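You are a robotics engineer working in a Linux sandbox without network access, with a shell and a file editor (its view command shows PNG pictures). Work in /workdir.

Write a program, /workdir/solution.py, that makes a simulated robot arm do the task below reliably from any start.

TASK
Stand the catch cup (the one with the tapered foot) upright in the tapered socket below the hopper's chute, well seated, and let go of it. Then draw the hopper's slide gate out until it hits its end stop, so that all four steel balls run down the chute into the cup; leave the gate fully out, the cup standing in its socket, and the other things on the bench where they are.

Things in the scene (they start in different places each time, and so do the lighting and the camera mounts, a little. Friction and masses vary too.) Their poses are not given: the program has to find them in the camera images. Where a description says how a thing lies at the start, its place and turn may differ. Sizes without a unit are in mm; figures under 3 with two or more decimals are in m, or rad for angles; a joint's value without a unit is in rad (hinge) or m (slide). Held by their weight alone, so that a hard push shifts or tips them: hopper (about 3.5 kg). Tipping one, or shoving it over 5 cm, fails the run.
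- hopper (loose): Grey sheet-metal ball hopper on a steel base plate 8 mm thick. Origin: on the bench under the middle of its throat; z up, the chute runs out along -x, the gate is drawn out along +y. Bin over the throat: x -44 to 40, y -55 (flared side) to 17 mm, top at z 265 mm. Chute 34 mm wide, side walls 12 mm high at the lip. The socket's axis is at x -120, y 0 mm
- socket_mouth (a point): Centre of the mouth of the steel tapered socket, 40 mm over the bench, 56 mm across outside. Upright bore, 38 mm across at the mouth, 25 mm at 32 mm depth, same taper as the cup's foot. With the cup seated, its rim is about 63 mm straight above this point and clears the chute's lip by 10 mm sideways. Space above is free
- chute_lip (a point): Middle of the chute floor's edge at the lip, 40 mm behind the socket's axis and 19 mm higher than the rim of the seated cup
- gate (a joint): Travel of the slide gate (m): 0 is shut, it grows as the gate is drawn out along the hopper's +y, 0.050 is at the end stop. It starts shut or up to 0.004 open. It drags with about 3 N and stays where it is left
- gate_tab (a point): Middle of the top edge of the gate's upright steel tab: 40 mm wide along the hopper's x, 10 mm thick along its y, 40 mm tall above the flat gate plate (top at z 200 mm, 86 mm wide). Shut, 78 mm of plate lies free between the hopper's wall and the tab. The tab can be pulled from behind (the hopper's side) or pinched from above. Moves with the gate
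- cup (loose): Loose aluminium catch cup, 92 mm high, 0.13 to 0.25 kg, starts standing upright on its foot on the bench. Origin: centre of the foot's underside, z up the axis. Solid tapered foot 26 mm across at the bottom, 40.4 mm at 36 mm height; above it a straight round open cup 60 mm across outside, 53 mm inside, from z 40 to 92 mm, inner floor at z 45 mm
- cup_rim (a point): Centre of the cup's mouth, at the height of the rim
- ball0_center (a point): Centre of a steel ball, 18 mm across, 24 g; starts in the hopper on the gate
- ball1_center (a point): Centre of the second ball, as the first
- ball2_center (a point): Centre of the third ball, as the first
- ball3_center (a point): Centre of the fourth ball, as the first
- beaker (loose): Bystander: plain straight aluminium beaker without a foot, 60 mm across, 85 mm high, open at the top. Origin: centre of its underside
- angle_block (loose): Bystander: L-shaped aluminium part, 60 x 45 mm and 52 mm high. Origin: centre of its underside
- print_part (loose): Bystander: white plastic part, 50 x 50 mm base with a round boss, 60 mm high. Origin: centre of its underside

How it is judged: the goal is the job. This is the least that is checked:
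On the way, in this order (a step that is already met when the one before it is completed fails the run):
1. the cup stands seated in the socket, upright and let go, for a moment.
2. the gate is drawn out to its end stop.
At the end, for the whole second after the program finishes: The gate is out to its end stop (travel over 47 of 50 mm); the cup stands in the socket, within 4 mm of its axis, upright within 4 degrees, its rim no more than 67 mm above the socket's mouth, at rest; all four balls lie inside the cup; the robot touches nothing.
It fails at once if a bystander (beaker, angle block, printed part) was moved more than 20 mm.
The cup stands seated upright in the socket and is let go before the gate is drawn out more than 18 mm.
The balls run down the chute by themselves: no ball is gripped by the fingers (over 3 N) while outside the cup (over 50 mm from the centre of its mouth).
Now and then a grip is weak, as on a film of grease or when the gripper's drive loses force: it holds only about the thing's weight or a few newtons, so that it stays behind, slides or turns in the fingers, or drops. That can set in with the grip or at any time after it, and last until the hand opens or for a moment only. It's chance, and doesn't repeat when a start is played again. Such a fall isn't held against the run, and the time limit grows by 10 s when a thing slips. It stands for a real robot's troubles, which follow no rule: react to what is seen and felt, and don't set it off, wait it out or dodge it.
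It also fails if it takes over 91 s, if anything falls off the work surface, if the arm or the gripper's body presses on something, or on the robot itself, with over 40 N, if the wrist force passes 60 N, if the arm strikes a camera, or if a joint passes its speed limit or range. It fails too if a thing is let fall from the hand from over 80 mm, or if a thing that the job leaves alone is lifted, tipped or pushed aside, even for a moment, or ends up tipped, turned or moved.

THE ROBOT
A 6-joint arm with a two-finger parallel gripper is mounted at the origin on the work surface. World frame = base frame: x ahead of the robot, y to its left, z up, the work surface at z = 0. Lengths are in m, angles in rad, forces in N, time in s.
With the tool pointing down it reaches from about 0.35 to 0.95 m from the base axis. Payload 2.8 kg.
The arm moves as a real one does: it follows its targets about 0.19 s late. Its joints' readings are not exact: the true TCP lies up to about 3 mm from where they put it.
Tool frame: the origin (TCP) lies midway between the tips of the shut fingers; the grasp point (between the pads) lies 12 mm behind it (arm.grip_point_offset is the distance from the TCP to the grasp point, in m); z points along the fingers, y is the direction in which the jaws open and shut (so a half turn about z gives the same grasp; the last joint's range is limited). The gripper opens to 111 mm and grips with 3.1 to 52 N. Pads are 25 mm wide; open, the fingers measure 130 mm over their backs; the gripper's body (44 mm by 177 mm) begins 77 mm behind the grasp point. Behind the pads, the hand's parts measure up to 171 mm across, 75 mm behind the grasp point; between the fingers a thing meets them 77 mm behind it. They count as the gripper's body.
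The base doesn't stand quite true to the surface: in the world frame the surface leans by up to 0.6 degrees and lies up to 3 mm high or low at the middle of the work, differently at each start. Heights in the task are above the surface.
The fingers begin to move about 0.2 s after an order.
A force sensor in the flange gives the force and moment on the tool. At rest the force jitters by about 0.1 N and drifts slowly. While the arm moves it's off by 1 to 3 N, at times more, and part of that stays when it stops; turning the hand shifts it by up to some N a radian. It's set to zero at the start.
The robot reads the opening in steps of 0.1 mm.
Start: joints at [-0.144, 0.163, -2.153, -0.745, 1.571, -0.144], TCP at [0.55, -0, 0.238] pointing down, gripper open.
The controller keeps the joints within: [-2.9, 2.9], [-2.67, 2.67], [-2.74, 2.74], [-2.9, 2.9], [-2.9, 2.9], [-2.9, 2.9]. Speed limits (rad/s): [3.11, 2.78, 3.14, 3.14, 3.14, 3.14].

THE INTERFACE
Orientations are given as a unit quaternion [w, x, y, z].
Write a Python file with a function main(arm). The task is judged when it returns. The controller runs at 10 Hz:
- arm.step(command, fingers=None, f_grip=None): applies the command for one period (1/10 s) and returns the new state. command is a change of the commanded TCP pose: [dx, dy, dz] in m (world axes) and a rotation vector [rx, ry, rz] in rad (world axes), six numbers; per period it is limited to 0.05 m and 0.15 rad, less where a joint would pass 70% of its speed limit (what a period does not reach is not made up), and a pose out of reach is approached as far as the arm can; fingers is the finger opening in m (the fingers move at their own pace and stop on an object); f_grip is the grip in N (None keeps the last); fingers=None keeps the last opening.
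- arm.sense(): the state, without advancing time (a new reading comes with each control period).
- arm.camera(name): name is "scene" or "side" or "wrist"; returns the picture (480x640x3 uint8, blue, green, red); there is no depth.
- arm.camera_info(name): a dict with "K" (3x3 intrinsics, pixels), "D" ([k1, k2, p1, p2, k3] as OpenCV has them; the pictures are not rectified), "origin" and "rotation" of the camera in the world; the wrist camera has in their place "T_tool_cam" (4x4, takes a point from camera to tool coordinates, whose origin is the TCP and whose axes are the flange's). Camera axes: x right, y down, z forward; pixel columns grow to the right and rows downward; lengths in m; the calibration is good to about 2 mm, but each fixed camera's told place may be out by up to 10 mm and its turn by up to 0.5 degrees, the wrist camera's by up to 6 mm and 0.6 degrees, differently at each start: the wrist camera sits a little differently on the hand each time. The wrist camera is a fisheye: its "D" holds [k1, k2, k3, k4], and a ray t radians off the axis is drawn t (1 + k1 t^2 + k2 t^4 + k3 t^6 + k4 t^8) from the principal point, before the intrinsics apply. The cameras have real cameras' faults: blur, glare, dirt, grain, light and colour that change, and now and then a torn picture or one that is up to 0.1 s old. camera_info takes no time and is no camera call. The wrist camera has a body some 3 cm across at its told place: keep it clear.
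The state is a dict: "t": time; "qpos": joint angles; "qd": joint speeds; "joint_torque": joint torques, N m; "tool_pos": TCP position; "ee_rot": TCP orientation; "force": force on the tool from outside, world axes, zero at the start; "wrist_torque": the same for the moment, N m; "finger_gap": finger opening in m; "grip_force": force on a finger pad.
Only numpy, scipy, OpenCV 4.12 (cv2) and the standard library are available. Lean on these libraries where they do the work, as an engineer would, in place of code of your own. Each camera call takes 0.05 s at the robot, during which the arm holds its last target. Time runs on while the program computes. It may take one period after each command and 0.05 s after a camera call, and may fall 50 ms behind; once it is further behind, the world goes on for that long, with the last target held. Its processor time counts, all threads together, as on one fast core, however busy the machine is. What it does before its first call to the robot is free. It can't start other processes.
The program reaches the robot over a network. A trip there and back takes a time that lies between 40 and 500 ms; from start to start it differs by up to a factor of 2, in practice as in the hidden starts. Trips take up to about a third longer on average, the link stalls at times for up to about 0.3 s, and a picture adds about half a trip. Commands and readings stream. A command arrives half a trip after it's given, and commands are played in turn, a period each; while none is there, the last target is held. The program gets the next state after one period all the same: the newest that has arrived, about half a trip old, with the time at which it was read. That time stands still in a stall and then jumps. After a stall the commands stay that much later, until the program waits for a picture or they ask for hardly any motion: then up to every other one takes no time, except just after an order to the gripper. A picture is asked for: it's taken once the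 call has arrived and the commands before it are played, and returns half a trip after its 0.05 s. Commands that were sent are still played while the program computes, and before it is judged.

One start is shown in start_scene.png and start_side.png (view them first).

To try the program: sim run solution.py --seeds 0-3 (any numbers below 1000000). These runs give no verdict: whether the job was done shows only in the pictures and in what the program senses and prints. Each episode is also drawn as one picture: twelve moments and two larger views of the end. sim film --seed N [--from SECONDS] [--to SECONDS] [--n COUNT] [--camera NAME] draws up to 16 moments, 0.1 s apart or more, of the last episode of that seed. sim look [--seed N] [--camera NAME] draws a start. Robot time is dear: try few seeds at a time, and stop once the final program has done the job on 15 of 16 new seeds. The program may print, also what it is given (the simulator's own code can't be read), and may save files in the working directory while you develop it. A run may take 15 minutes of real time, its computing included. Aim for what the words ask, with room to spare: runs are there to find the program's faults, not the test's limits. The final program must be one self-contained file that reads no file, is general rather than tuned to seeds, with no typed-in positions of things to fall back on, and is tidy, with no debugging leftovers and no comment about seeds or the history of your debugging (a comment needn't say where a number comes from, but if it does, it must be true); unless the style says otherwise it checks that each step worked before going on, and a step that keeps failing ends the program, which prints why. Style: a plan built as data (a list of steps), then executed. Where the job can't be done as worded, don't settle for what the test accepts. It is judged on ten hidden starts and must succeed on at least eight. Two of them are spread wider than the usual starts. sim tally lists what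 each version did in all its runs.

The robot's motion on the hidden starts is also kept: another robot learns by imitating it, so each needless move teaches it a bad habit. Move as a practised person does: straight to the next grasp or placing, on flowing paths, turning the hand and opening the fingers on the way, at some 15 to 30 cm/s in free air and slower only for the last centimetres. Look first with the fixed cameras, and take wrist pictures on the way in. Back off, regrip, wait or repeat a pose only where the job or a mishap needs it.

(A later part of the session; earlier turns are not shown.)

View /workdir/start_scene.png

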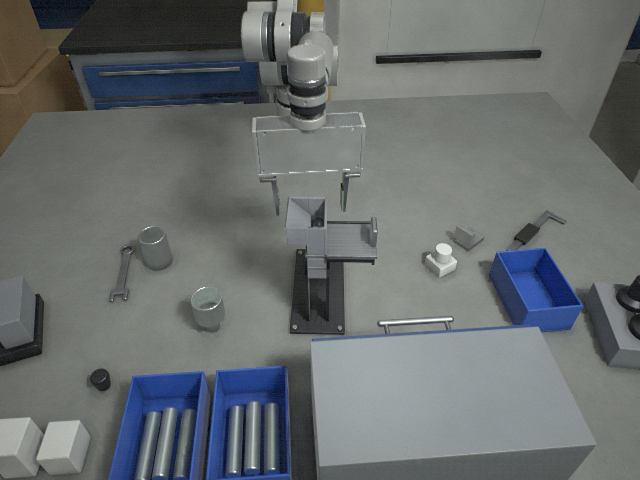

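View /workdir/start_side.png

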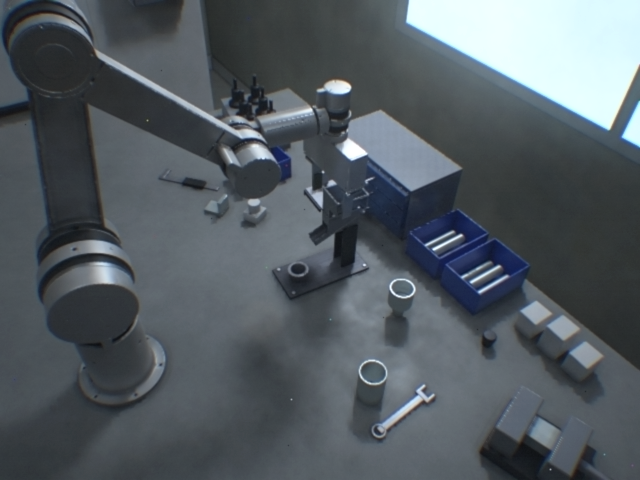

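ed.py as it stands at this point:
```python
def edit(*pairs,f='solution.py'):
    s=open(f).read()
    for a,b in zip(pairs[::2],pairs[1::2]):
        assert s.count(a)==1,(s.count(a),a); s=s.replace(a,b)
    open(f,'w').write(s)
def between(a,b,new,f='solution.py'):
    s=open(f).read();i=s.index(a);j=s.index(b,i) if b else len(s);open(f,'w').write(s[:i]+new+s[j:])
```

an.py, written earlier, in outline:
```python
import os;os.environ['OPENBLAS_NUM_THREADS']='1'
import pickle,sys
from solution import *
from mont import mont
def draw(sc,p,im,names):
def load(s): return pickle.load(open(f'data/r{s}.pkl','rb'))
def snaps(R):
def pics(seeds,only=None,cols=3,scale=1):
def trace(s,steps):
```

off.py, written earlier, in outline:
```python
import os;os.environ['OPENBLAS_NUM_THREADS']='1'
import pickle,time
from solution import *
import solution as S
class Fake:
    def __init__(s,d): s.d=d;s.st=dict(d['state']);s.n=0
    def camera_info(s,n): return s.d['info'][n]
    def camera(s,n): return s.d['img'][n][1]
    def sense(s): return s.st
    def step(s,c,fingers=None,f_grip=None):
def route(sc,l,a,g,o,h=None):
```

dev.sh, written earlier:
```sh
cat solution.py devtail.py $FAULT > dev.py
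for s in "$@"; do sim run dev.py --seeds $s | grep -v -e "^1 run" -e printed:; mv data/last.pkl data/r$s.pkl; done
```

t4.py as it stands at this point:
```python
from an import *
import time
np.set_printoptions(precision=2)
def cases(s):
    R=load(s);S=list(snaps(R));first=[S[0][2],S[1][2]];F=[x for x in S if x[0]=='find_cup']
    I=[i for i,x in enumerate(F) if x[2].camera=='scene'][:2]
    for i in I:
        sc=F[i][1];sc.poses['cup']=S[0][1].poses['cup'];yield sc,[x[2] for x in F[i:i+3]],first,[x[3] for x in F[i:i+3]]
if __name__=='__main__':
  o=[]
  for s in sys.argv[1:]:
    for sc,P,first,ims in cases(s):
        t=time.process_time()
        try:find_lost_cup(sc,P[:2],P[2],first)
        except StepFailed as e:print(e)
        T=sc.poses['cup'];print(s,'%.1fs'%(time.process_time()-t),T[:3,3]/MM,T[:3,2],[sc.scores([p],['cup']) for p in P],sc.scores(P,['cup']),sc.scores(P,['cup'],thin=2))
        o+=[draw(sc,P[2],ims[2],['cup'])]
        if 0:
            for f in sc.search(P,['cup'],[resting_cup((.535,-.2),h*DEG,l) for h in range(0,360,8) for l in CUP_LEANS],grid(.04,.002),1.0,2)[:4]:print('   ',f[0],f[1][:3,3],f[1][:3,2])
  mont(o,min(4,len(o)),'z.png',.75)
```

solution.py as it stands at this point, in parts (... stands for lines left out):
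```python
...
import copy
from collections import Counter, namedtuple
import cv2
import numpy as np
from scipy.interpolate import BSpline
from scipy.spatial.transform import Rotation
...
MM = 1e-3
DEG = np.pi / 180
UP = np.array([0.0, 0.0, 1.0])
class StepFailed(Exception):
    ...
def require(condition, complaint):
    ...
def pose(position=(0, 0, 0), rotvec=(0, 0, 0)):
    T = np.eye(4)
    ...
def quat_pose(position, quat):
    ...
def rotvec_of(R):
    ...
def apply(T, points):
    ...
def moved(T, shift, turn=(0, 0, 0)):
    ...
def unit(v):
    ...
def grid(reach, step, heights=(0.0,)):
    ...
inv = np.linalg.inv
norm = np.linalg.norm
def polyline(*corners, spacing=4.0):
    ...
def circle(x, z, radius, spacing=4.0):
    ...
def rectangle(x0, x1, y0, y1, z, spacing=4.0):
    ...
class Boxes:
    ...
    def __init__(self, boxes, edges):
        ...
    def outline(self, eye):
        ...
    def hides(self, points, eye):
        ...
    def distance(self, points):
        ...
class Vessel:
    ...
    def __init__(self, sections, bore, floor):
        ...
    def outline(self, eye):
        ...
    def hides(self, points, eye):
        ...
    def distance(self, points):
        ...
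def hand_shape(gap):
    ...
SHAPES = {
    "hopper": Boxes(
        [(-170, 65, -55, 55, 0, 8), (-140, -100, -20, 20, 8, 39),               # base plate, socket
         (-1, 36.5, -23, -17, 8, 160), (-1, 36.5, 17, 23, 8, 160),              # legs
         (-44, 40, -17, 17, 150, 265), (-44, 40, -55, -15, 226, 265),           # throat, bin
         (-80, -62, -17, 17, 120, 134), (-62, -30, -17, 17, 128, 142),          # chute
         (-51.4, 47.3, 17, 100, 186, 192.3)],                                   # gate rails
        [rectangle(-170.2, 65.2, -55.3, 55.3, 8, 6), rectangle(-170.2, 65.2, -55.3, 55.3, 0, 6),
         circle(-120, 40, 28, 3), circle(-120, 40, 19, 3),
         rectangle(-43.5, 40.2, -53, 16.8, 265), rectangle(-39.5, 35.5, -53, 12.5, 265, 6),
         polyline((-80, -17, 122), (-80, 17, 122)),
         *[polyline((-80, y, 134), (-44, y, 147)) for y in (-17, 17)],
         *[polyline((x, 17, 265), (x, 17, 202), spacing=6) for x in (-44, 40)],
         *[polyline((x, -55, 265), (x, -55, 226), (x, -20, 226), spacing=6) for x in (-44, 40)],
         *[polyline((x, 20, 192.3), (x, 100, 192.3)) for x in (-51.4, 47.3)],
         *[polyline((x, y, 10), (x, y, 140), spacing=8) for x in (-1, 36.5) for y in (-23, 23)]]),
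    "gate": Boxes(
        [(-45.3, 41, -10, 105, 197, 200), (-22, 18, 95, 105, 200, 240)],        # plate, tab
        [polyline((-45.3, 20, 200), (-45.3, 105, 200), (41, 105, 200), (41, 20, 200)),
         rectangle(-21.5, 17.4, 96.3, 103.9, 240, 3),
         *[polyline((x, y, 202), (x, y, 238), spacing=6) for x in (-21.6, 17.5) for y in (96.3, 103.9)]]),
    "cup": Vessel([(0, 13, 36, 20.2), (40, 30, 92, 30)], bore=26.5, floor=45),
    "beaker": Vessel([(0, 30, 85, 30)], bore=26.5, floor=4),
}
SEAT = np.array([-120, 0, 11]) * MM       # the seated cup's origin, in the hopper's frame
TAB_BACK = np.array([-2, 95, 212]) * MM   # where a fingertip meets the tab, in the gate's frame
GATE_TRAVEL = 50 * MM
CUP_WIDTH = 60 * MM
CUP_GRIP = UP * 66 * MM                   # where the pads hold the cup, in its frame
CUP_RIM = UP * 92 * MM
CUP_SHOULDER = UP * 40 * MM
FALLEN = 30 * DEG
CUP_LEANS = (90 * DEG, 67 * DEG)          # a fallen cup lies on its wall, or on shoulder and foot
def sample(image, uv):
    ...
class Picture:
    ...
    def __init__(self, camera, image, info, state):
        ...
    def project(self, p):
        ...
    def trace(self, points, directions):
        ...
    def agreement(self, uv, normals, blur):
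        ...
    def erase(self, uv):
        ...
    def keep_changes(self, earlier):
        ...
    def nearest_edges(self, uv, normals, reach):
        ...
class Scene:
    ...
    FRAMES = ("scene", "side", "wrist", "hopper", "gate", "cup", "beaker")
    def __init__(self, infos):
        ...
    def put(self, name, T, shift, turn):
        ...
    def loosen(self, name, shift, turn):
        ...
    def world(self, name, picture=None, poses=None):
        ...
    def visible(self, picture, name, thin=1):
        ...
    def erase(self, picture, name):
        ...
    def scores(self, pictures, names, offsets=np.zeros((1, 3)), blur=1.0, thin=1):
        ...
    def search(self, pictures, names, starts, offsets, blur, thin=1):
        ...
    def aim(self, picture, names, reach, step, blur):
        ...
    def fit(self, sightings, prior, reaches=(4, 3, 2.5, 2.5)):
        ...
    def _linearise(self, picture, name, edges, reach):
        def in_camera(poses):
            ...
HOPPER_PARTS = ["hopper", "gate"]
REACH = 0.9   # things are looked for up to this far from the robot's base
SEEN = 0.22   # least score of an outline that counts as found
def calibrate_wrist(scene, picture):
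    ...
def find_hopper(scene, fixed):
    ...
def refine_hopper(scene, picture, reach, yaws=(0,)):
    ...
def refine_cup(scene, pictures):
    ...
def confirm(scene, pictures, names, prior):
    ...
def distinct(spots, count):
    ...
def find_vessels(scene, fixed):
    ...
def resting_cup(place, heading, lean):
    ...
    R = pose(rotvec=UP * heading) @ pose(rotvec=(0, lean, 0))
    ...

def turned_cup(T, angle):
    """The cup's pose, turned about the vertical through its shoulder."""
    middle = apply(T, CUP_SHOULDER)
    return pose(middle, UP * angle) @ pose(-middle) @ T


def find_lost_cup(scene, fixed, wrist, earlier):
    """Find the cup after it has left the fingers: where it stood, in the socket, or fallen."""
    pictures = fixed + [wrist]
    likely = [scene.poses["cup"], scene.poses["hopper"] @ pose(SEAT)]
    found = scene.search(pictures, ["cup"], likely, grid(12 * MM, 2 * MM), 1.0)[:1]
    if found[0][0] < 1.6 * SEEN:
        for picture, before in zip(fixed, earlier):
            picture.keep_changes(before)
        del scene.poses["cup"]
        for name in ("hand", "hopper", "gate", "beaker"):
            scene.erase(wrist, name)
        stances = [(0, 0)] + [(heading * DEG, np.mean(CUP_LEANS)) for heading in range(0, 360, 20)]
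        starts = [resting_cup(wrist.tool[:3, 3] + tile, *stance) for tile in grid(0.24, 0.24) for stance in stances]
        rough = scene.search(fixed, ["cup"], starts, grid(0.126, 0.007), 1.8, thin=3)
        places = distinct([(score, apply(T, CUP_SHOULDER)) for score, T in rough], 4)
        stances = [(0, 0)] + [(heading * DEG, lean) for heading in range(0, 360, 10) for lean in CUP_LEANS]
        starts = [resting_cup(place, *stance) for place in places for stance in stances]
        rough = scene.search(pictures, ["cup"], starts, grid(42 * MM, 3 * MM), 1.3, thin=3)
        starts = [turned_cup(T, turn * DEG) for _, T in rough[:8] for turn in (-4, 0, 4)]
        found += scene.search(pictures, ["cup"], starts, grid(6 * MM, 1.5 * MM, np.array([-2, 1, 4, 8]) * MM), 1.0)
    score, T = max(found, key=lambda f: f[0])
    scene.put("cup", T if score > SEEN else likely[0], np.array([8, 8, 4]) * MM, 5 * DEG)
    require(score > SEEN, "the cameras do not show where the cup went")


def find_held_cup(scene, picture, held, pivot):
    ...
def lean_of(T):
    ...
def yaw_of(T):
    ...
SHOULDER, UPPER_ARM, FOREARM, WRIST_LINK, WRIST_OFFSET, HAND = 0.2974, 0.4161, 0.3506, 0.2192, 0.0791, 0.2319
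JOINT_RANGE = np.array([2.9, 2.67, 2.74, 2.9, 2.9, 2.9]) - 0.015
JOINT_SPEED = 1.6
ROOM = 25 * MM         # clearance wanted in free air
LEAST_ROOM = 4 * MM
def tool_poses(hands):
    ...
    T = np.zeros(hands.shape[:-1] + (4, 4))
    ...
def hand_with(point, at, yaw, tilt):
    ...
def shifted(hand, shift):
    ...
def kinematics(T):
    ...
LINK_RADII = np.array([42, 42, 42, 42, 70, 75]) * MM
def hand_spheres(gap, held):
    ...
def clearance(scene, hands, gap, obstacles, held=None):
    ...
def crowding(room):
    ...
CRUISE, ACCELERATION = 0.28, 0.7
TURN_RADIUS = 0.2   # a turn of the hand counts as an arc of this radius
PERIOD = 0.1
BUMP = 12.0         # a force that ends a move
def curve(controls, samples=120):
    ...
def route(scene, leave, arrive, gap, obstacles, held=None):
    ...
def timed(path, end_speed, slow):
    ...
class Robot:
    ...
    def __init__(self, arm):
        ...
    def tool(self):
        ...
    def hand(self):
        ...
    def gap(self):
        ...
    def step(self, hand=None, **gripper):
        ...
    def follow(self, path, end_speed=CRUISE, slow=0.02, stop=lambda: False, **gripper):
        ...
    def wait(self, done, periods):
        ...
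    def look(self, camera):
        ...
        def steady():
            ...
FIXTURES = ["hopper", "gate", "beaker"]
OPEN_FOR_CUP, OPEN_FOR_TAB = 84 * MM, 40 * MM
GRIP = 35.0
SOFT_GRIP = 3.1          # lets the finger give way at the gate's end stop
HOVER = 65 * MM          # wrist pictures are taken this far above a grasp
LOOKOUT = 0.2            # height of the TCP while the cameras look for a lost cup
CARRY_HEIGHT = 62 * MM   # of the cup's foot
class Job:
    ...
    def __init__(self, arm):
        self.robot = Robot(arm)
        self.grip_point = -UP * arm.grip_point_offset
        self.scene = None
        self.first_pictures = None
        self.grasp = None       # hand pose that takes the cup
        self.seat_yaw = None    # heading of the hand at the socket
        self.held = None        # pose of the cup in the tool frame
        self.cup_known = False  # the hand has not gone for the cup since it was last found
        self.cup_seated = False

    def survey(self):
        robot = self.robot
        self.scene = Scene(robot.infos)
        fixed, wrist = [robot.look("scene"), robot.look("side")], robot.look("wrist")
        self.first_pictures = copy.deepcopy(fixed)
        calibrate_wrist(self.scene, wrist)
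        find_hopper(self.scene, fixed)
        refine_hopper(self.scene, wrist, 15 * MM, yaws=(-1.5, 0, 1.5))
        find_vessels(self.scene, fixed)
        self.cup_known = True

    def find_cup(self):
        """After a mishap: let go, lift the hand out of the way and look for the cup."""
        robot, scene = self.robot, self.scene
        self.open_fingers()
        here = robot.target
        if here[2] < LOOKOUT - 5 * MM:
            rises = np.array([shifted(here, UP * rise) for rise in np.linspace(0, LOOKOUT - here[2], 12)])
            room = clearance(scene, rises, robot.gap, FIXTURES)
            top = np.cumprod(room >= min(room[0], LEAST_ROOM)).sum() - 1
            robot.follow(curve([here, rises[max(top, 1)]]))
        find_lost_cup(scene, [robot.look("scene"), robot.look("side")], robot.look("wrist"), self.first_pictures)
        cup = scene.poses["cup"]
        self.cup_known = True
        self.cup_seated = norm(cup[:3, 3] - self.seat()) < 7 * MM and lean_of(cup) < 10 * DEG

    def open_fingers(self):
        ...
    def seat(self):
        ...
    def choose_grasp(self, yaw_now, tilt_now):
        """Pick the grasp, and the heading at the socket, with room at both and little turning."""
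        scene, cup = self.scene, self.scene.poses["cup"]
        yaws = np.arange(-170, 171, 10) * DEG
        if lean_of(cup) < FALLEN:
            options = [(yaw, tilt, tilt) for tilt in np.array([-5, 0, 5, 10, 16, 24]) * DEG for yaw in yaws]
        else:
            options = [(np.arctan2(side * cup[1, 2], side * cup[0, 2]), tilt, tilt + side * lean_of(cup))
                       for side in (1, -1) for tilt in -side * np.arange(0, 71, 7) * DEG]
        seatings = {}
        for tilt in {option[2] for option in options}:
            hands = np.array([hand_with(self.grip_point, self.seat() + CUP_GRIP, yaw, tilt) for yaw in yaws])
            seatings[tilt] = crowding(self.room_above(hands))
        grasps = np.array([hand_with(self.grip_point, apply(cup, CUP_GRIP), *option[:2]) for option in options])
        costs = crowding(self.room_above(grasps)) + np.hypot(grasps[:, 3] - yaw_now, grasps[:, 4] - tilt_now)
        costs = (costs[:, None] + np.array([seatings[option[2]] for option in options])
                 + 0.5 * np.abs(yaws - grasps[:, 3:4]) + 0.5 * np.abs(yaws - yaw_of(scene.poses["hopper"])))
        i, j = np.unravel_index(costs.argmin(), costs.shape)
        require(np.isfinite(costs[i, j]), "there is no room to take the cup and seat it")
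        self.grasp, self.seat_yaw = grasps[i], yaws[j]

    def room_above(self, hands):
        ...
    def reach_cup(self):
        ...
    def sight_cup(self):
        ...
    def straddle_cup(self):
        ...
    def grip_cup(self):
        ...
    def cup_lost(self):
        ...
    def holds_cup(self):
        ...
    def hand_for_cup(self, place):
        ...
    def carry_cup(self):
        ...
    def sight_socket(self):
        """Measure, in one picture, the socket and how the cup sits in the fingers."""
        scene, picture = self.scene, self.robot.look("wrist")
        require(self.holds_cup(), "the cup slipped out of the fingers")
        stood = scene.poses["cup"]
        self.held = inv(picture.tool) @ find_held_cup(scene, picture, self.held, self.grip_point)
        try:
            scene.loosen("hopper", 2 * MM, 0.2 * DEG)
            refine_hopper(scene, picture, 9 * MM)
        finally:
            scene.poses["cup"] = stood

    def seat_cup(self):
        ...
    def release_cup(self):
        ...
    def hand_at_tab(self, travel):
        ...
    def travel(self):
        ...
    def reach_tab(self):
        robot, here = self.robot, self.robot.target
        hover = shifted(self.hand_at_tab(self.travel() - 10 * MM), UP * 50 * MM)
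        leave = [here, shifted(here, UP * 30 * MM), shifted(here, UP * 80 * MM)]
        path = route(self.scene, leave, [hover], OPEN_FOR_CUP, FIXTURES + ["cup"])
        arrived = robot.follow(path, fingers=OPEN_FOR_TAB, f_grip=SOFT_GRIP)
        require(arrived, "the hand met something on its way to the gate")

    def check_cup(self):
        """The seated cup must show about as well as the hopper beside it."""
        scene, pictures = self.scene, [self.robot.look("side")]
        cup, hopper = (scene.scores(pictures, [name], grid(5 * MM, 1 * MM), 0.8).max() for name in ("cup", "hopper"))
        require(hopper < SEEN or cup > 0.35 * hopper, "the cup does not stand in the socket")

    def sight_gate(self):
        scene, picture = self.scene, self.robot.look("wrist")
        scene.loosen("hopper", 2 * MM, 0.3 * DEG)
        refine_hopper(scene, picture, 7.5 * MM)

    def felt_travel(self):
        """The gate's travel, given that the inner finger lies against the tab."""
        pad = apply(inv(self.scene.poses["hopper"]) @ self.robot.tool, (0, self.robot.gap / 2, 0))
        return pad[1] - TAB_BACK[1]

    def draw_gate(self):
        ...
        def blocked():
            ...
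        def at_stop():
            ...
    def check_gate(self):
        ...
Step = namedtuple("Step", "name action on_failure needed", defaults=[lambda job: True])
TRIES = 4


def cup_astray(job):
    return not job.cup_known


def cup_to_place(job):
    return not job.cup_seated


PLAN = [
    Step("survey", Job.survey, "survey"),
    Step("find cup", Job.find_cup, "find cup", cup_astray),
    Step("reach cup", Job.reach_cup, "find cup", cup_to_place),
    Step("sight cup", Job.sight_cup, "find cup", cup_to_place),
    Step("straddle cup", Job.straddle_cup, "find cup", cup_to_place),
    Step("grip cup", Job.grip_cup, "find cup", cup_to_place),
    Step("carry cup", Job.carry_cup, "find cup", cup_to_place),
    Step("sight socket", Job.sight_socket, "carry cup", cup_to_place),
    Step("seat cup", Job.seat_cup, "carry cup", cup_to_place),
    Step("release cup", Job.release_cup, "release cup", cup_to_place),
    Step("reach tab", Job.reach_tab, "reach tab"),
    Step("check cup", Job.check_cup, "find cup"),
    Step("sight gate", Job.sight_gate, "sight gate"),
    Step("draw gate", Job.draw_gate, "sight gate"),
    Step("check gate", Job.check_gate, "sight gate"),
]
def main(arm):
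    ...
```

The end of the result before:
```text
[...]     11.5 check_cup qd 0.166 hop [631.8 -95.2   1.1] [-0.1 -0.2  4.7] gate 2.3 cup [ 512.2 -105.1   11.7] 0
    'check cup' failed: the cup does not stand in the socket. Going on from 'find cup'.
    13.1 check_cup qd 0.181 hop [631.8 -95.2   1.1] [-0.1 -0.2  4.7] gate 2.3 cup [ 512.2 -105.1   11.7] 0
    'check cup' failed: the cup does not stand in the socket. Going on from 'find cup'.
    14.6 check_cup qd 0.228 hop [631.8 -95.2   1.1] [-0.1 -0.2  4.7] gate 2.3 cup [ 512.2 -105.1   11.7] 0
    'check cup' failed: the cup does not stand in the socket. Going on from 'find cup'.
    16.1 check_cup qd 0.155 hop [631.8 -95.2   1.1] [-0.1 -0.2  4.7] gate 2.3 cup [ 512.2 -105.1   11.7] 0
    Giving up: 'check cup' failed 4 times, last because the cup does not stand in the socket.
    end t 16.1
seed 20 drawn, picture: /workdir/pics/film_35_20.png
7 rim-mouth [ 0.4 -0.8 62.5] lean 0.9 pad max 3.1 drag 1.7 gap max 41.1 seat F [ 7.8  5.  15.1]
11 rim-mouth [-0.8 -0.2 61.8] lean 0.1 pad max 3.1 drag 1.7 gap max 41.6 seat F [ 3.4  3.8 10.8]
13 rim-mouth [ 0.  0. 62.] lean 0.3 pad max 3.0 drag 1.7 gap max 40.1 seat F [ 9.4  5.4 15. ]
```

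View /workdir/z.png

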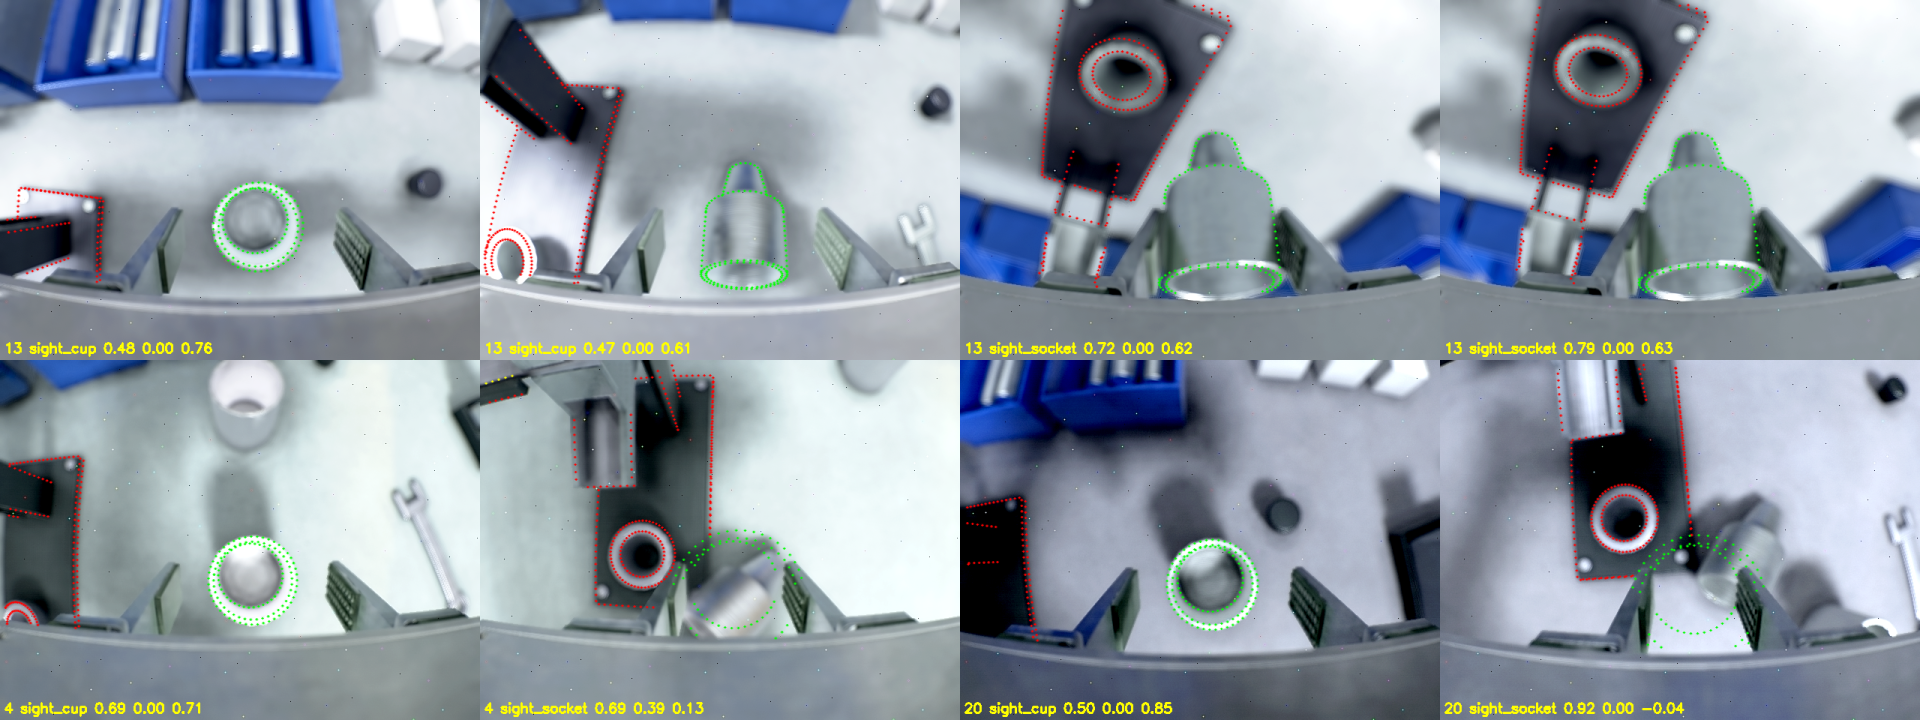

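```bash
cd /workdir; python3 - <<'E'
from ed import *
edit("def find_lost_cup(scene, fixed, wrist, earlier):","def find_lost_cup(scene, fixed, wrist, earlier, stood):",
'''    likely = [scene.poses["cup"], scene.poses["hopper"] @ pose(SEAT)]
    found = scene.search(pictures, ["cup"], likely, grid(12 * MM, 2 * MM), 1.0)[:1]
''','''    found = scene.search(pictures, ["cup"], [stood], grid(12 * MM, 2 * MM), 1.0)
''','''        del scene.poses["cup"]
        for name in ("hand"''','''        found += scene.search(fixed, ["cup"], [scene.poses["hopper"] @ pose(SEAT)], grid(4 * MM, 1 * MM), 1.0)
        del scene.poses["cup"]
        for name in ("hand"''',"T if score > SEEN else likely[0],","T,",
'''        find_lost_cup(scene, [robot.look("scene"), robot.look("side")], robot.look("wrist"), self.first_pictures)
        cup = scene.poses["cup"]
''','''        fixed, wrist = [robot.look("scene"), robot.look("side")], robot.look("wrist")
        find_lost_cup(scene, fixed, wrist, self.first_pictures, self.stood)
        self.stood = cup = scene.poses["cup"]
''','''        find_vessels(self.scene, fixed)
''','''        find_vessels(self.scene, fixed)
        self.stood = self.scene.poses["cup"]
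''',"        self.grasp = None ","        self.stood = None       # pose in which the cup was last found\n        self.grasp = None ",
'''        stood = scene.poses["cup"]
        self.held''',"        self.held",'''        try:
            scene.loosen("hopper", 2 * MM, 0.2 * DEG)
            refine_hopper(scene, picture, 9 * MM)
        finally:
            scene.poses["cup"] = stood
''','''        scene.loosen("hopper", 2 * MM, 0.2 * DEG)
        refine_hopper(scene, picture, 9 * MM)
''')
edit("P[2],first)","P[2],first,sc.poses['cup'])","[:2]\n    for i in I","[:1]\n    for i in I",f='t4.py')
E
python3 t4.py 13 11 7 4 20; python3 - <<'E'
from an import *
for s in (6,18,2,7,11,13,4,20):
    S=list(snaps(load(s)));r=[]
    for st,sc,p,im in S[2:]:
        if p.camera=='side' and len(r)<2:
            sc.poses['cup']=sc.poses['hopper']@pose(SEAT);f=lambda n:sc.scores([p],[n],grid(.005,.001),.8).max()
            a,h=f('cup'),f('hopper');p.keep_changes(S[1][2]);r.append('%s hop %.2f raw %.2f chg %.2f |'%(st,h,a,f('cup')))
    print(s,*r)
E
FAULT=f_late.py bash dev.sh 4 20;python3 -c "
from an import *
audit([7,11,13,4,20])"
```

View /workdir/z2.png

```text
13 2.6s [ 594.58 -214.59    9.99] [-0.92 -0.06  0.39] [array([0.22]), array([0.33]), array([0.49])] [0.37] [0.37]
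11 2.5s [ 530.48 -267.59   12.99] [-0.31  0.86  0.39] [array([0.36]), array([0.29]), array([0.5])] [0.39] [0.38]
7 0.0s [ 466. -191.    0.] [0. 0. 1.] [array([0.37]), array([0.58]), array([0.42])] [0.49] [0.49]
4 2.7s [ 467.67 -159.67   12.99] [-0.59 -0.71  0.39] [array([0.25]), array([0.51]), array([0.57])] [0.46] [0.45]
20 2.5s [ 521.36 -235.51   12.99] [-0.8   0.46  0.39] [array([0.26]), array([0.41]), array([0.61])] [0.47] [0.47]
6 check_cup hop 0.67 raw 0.50 chg 0.40 |
18 check_cup hop 0.71 raw 0.61 chg 0.49 |
2 check_cup hop 0.67 raw 0.62 chg 0.49 |
7 find_cup hop 0.67 raw 0.15 chg 0.00 | check_cup hop 0.65 raw 0.40 chg 0.31 |
11 find_cup hop 0.67 raw 0.27 chg 0.15 | check_cup hop 0.72 raw 0.47 chg 0.41 |
13 find_cup hop 0.68 raw 0.16 chg 0.01 | check_cup hop 0.62 raw 0.46 chg 0.34 |
4 find_cup hop 0.65 raw 0.20 chg 0.00 | check_cup hop 0.72 raw 0.17 chg 0.03 |
20 find_cup hop 0.67 raw 0.24 chg 0.00 | check_cup hop 0.66 raw 0.12 chg 0.00 |
seed 4: ran (33.89 s, 3.65 s of it while the program computed)
  peaks (forces smoothed over 0.04 s; joint_speed as a share of its limit): {'wrist_N': 21.07, 'joint_speed': 0.51}
    0.8 survey qd 0.002 hop [615.7 -24.7  -0.9] [ -0.1   0.2 -10.9] gate 2.1 cup [ 517.5 -248.     3. ] 0
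    3.4 reach_cup [-10.  16.] -10
    4.0 sight_cup qd 0.031 hop [615.7 -24.7  -0.5] [ -0.1   0.3 -10.9] gate 2.1 cup [ 518.6 -248.4    0.4] 0
    5.5 grip_cup  held [-18.2   0.   51.9] [15.8 -0. ]
    7.5 sight_socket qd 0.016 hop [615.7 -24.7  -0.5] [ -0.1   0.3 -10.9] gate 2.1 cup [ 518.6 -248.4    0.4] 0 held [-18.2   0.   51.9] [15.8 -0. ]
    'sight socket' failed: the cup slipped out of the fingers. Going on from 'carry cup'.
    'carry cup' failed: the cup is not in the fingers. Going on from 'find cup'.
    9.7 find_cup qd 0.009 hop [615.7 -24.7  -0.5] [ -0.1   0.3 -10.9] gate 2.1 cup [ 475.9 -160.    13. ] 67
    14.4 reach_cup [-120.  -35.] -20
    15.2 sight_cup qd 0.015 hop [615.7 -24.7  -0.3] [ -0.1   0.3 -10.9] gate 2.1 cup [ 476.4 -159.8   10.7] 65
    16.8 grip_cup  held [-33.4   0.   45.4] [29. -0.]
    20.2 sight_socket qd 0.016 hop [615.2 -23.6  -0.5] [ -0.1   0.3 -10.8] gate 2.1 cup [471.7 -71.3  61.8] 2 held [-36.4  -1.1  45.5] [30.4  0.7]
    23.1 seat_cup 
    25.8 check_cup qd 0.350 hop [615.2 -23.6  -0.5] [ -0.1   0.3 -10.8] gate 2.1 cup [497.4  -1.   11.2] 0
    26.3 sight_gate qd 0.017 hop [615.6 -26.   -2.3] [  0.1   0.4 -10.9] gate 1.9
    30.2 check_gate qd 0.022 hop [615.  -25.8  -3.1] [  0.1   0.3 -10.8] gate 49.6
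    Done: the cup is seated and the gate is out at its end stop.
    end t 30.2
seed 4 drawn, picture: /workdir/pics/film_36_4.png
seed 20: ran (32.47 s, 3.7 s of it while the program computed)
  peaks (forces smoothed over 0.04 s; joint_speed as a share of its limit): {'wrist_N': 15.69, 'joint_speed': 0.52}
    0.6 survey qd 0.001 hop [631.8 -95.2   1. ] [-0.1 -0.2  4.7] gate 2.3 cup [ 622. -342.    3.] 0
    3.4 reach_cup [ 0. 16.] 0
    3.8 sight_cup qd 0.042 hop [631.8 -95.1   1.2] [-0.1 -0.2  4.7] gate 2.3 cup [ 623.4 -342.2    1. ] 0
    5.2 grip_cup  held [-18.2   0.   51.9] [15.8 -0. ]
    7.5 sight_socket qd 0.031 hop [631.8 -95.1   1.2] [-0.1 -0.2  4.7] gate 2.3 cup [ 623.4 -342.2    1. ] 0 held [-18.2   0.   51.9] [15.8 -0. ]
    'sight socket' failed: the cup slipped out of the fingers. Going on from 'carry cup'.
    'carry cup' failed: the cup is not in the fingers. Going on from 'find cup'.
    9.5 find_cup qd 0.016 hop [631.8 -95.1   1.2] [-0.1 -0.2  4.7] gate 2.3 cup [ 511.9 -241.    13. ] 67
    13.3 reach_cup [-26.  28.] -160
    13.7 sight_cup qd 0.047 hop [631.8 -95.1   1.1] [-0.1 -0.2  4.7] gate 2.3 cup [ 512.9 -242.1   14.3] 67
    15.3 grip_cup  held [41.2  0.  40. ] [-35.8  -0. ]
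    18.8 sight_socket qd 0.017 hop [632.8 -96.    0.6] [-0.2 -0.2  4.7] gate 2.4 cup [ 538.8 -177.8   64.5] 0 held [41.2  0.  40. ] [-35.8   0. ]
    20.7 seat_cup 
    24.8 check_cup qd 0.260 hop [632.8 -96.    0.6] [-0.2 -0.2  4.7] gate 2.4 cup [ 513.2 -105.9   11.3] 0
    25.2 sight_gate qd 0.007 hop [633.6 -94.6   0. ] [-0.1 -0.3  5. ] gate 2.3
    28.8 check_gate qd 0.020 hop [632.6 -95.3   0.2] [ 0.2 -0.3  5.2] gate 50.4
    Done: the cup is seated and the gate is out at its end stop.
    end t 28.8
seed 20 drawn, picture: /workdir/pics/film_37_20.png
7 rim-mouth [ 0.4 -0.8 62.5] lean 0.9 pad max 3.1 drag 1.7 gap max 41.1 seat F [ 7.8  5.  15.1]
11 rim-mouth [-0.8 -0.2 61.8] lean 0.1 pad max 3.1 drag 1.7 gap max 41.6 seat F [ 3.4  3.8 10.8]
13 rim-mouth [ 0.  0. 62.] lean 0.3 pad max 3.0 drag 1.7 gap max 40.1 seat F [ 9.4  5.4 15. ]
4 rim-mouth [-0.8  0.3 62.4] lean 0.5 pad max 3.1 drag 1.7 gap max 41.9 seat F [ 7.9  2.8 19. ]
20 rim-mouth [-0.8 -0.1 62.2] lean 0.9 pad max 3.1 drag 1.7 gap max 42.0 seat F [ 6.9 18.  12.8]
```

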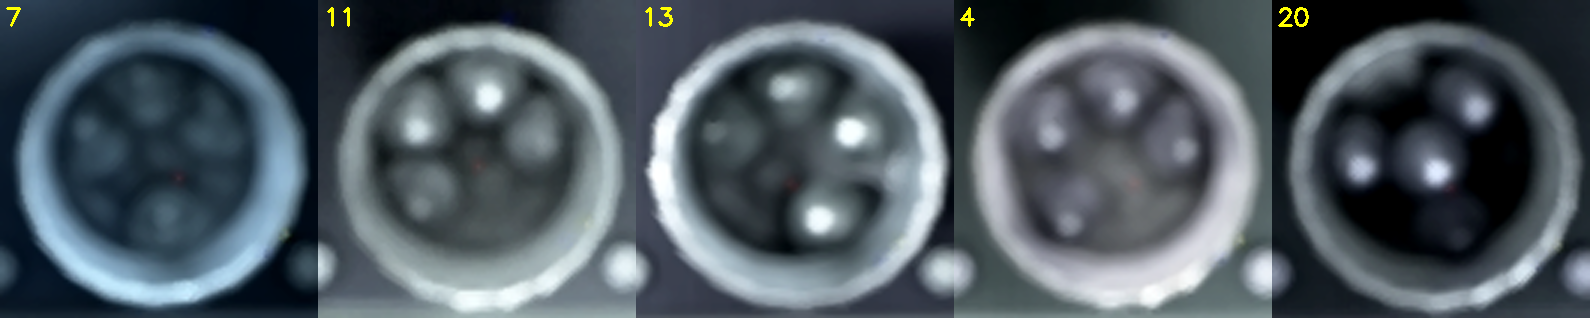

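```bash
cd /workdir; python3 - <<'E'
from ed import *
between("    def check_cup","    def sight_gate",'''    def check_cup(self):
        """The side camera must show a cup in the socket, unless it cannot even make out the hopper."""
        scene, picture, offsets = self.scene, self.robot.look("side"), grid(5 * MM, 1 * MM)
        hopper = scene.scores([picture], ["hopper"], offsets, 0.8).max()
        picture.keep_changes(self.first_pictures[1])
        cup = scene.scores([picture], ["cup"], offsets, 0.8).max()
        if hopper > SEEN and cup < 0.18 * hopper:
            self.cup_known = False
            raise StepFailed("the cup does not stand in the socket")

''')
edit("    def find_cup(self):",'''    def put_cup_back(self):
        """After a mishap with the cup still in the fingers: set it down where it was taken."""
        arrive = [shifted(self.grasp, UP * CARRY_HEIGHT * share) for share in (1, 0.45, 0)]
        path = route(self.scene, [self.robot.target], arrive, CUP_WIDTH, FIXTURES, self.held)
        self.robot.follow(path, 0.05)
        require(norm((self.robot.target - self.grasp)[:3]) < 35 * MM, "the cup cannot be put back")

    def find_cup(self):''','''def cup_to_place''','''def cup_aloft(job):
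    return cup_astray(job) and job.holds_cup() and job.robot.target[2] > job.grasp[2] + 5 * MM


def cup_to_place''','''    Step("find cup", Job''','''    Step("put cup back", Job.put_cup_back, "put cup back", cup_aloft),
    Step("find cup", Job''','Job.carry_cup, "find cup"','Job.carry_cup, "put cup back"',"[-5, 0, 5, 10, 16, 24]","[-16, -10, -5, 0, 5, 10, 16, 24]")
E
cat > t6.py <<'E'
from off import *
from multiprocessing import Pool
d=pickle.load(open('data/s0.pkl','rb'))
def one(k):
    r=np.random.default_rng(k)
    while 1:
        H=pose((r.uniform(.50,.72),r.uniform(-.16,.12),0),UP*r.uniform(-28,32)*DEG);c,b=[np.array([r.uniform(.3,.7),r.uniform(-.43,-.13),0]) for _ in'ab']
        if norm(c-b)>.095 and norm(c)>.36 and norm(apply(H,SEAT))>.37 and SHAPES['hopper'].distance(apply(inv(H),[c,b])).min()>.048:break
    j=Job(Fake(d));sc=j.scene=Scene(d['info'])
    for n,T in dict(hopper=H,gate=pose(),cup=pose(c),beaker=pose(b)).items():sc.put(n,T,.001,.001)
    out.clear();rest(j)
    return k,'rs %.0f rc %.0f'%(norm(apply(H,SEAT))/MM,norm(c)/MM),apply(inv(H),[c,b])[:,:2].ravel()/MM,None if j.grasp is None else (j.grasp[3:]/DEG,round((j.seat_yaw-yaw_of(H))/DEG)),' '.join(out)
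import re
with Pool(4) as P:
    n=0
    for x in P.map(one,range(300)):
        if 'FAIL' in x[-1] or min(map(int,re.findall(r'room (-?\d+)',x[-1])[1:]))<7: print(*x)
        n+='FAIL' in x[-1]
    print(n)
E
python3 t6.py; python3 -c "
from an import *
trace(20,['seat_cup'])"
```

```text
11 rs 411 rc 496 [-266. -331.   87. -405.] (array([0., 5.]), 32) [0.02s room 17 len 514/481] [0.01s room 21 len 289/289] FAIL there is no clear path
12 rs 462 rc 494 [ -53. -465.  -61. -367.] (array([30., 16.]), -3) [0.01s room 17 len 418/402] [0.12s room 2 len 602/531] [0.02s room 19 len 289/254]
15 rs 397 rc 476 [ -82. -366.  207. -404.] (array([0., 5.]), 165) [0.01s room 17 len 373/352] FAIL there is no clear path
32 rs 416 rc 484 [ -85. -233.  166. -125.] (array([0., 5.]), 25) [0.03s room 12 len 357/299] FAIL there is no clear path
34 rs 400 rc 629 [ 144. -345.  169. -217.] (array([0., 5.]), 173) [0.01s room 13 len 343/326] FAIL there is no clear path
43 rs 440 rc 701 [ 126. -118. -142. -306.] (array([-30., -16.]), -139) [0.02s room 17 len 314/263] FAIL there is no clear path
53 rs 388 rc 782 [ 231. -411.   95. -214.] (array([0., 5.]), 168) [0.01s room 13 len 462/447] FAIL there is no clear path
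103 rs 399 rc 492 [ -85. -396.  -94. -498.] (array([20.,  0.]), 166) [0.01s room 17 len 413/386] FAIL there is no clear path
113 rs 410 rc 618 [  85. -155.  228.  -93.] (array([0., 0.]), 29) [0.14s room 7 len 438/315] [0.08s room 5 len 304/221] [0.02s room 10 len 290/256]
126 rs 421 rc 796 [ 376. -376.  -29. -329.] (array([-10.,  16.]), -26) [0.01s room 13 len 462/447] FAIL there is no clear path
129 rs 476 rc 403 [-153. -271. -192. -380.] (array([70., 24.]), 1) [0.01s room 17 len 289/272] [0.12s room 5 len 421/331] [0.02s room 21 len 287/253]
142 rs 416 rc 713 [ 163. -102.  112. -257.] None FAIL there is no room to take the cup and seat it
149 rs 406 rc 663 [ 127. -179.  -84. -225.] (array([20.,  5.]), -155) [0.04s room 14 len 385/334] FAIL there is no clear path
170 rs 395 rc 665 [  89. -211. -252. -304.] (array([10., 10.]), -162) [0.01s room 15 len 272/246] [0.12s room 9 len 467/367] [0.06s room 6 len 358/257]
185 rs 429 rc 563 [ -58. -332. -129. -430.] (array([-10.,  10.]), -24) [0.02s room 17 len 421/383] [0.13s room 4 len 418/409] [0.02s room 15 len 290/255]
207 rs 408 rc 709 [ 221. -254.  122. -235.] (array([0., 0.]), 168) [0.02s room 17 len 448/428] FAIL there is no clear path
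214 rs 412 rc 722 [ 232. -165.  141.  -43.] (array([0., 0.]), 165) [0.01s room 17 len 373/351] FAIL there is no clear path
239 rs 405 rc 757 [  39. -528. -234. -359.] (array([0., 0.]), 31) [0.01s room 17 len 467/452] [0.01s room -2 len 480/480] [0.03s room 10 len 303/256]
250 rs 441 rc 576 [  36. -471.  241. -339.] (array([ 0., 10.]), 23) [0.02s room 14 len 510/477] [0.12s room -5 len 577/571] [0.02s room 16 len 289/255]
279 rs 395 rc 604 [ 124. -171.  281. -158.] (array([0., 5.]), 167) [0.04s room 13 len 363/322] FAIL there is no clear path
297 rs 403 rc 573 [ -40. -316. -188. -113.] (array([0., 0.]), 30) [0.05s room 14 len 495/438] FAIL there is no clear path
14
seat_cup 18.98 [-94.8 -66.8 118.4] [-93.1 -70.9 119.9] [ 2.2 -8.8 -1.8] 58.6 34.8
seat_cup 19.07 [-97.2 -57.9 118.4] [-93.1 -70.6 119.6] [ 2.1 -8.8 -1.9] 58.6 34.8
seat_cup 19.18 [-101.1  -43.1  118.1] [-93.4 -69.2 119.8] [ 2.3 -9.7 -2.3] 58.6 34.8
seat_cup 19.25 [-105.8  -25.2  117. ] [-94.2 -65.8 120.2] [ 3.1 -9.9 -2.7] 58.6 34.8
seat_cup 19.38 [-109.7  -10.2  114.8] [-97.  -54.4 120.5] [ 1.2 -9.7 -0.7] 58.6 34.8
seat_cup 19.47 [-112.4   -0.2  110.9] [-100.2  -41.6  120.1] [ 0.  -8.4 -1.4] 58.6 34.8
seat_cup 19.57 [-112.9    1.7  104.7] [-104.9  -25.4  117.9] [ -4.3 -17.7   0.4] 58.6 34.7
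seat_cup 19.68 [-112.9    1.7   96.8] [-108.1  -11.3  115.2] [ 1.8 -9.8 -1.7] 58.6 34.8
seat_cup 19.77 [-112.9    1.7   91.8] [-110.4   -2.4  110.3] [ 1.3 -9.1 -1.3] 58.6 34.8
seat_cup 19.87 [-112.9    1.7   87.6] [-112.1    1.4  104.5] [ 1.7 -8.8 -0.6] 58.6 34.8
seat_cup 19.97 [-112.9    1.7   83.3] [-114.3    3.4   97.1] [ 2.2 -8.5 -2.8] 58.6 34.8
seat_cup 20.07 [-112.9    1.7   79.1] [-113.9    2.9   91.5] [ 0.9 -8.7 -0.7] 58.6 34.8
seat_cup 20.18 [-112.9    1.7   74.9] [-113.2    2.2   87.8] [ 1.5 -9.3 -1.8] 58.6 34.8
seat_cup 20.27 [-113.     1.8   70.7] [-112.8    1.8   84.4] [ 1.4 -8.6 -0.2] 58.6 34.8
seat_cup 20.37 [-113.     1.8   68. ] [-112.7    1.9   80.2] [-0.9 -5.4  1.4] 58.6 34.8
seat_cup 20.45 [-113.     1.9   68. ] [-112.7    1.9   76.5] [-2.  -4.9  1.5] 58.6 34.8
seat_cup 20.55 [-113.1    2.1   68. ] [-112.8    1.9   72.4] [-2.5 -5.   1.3] 58.6 34.8
seat_cup 20.67 [-113.3    2.3   68. ] [-112.8    2.    70.1] [-7.4 -6.  12.3] 58.6 34.8
```

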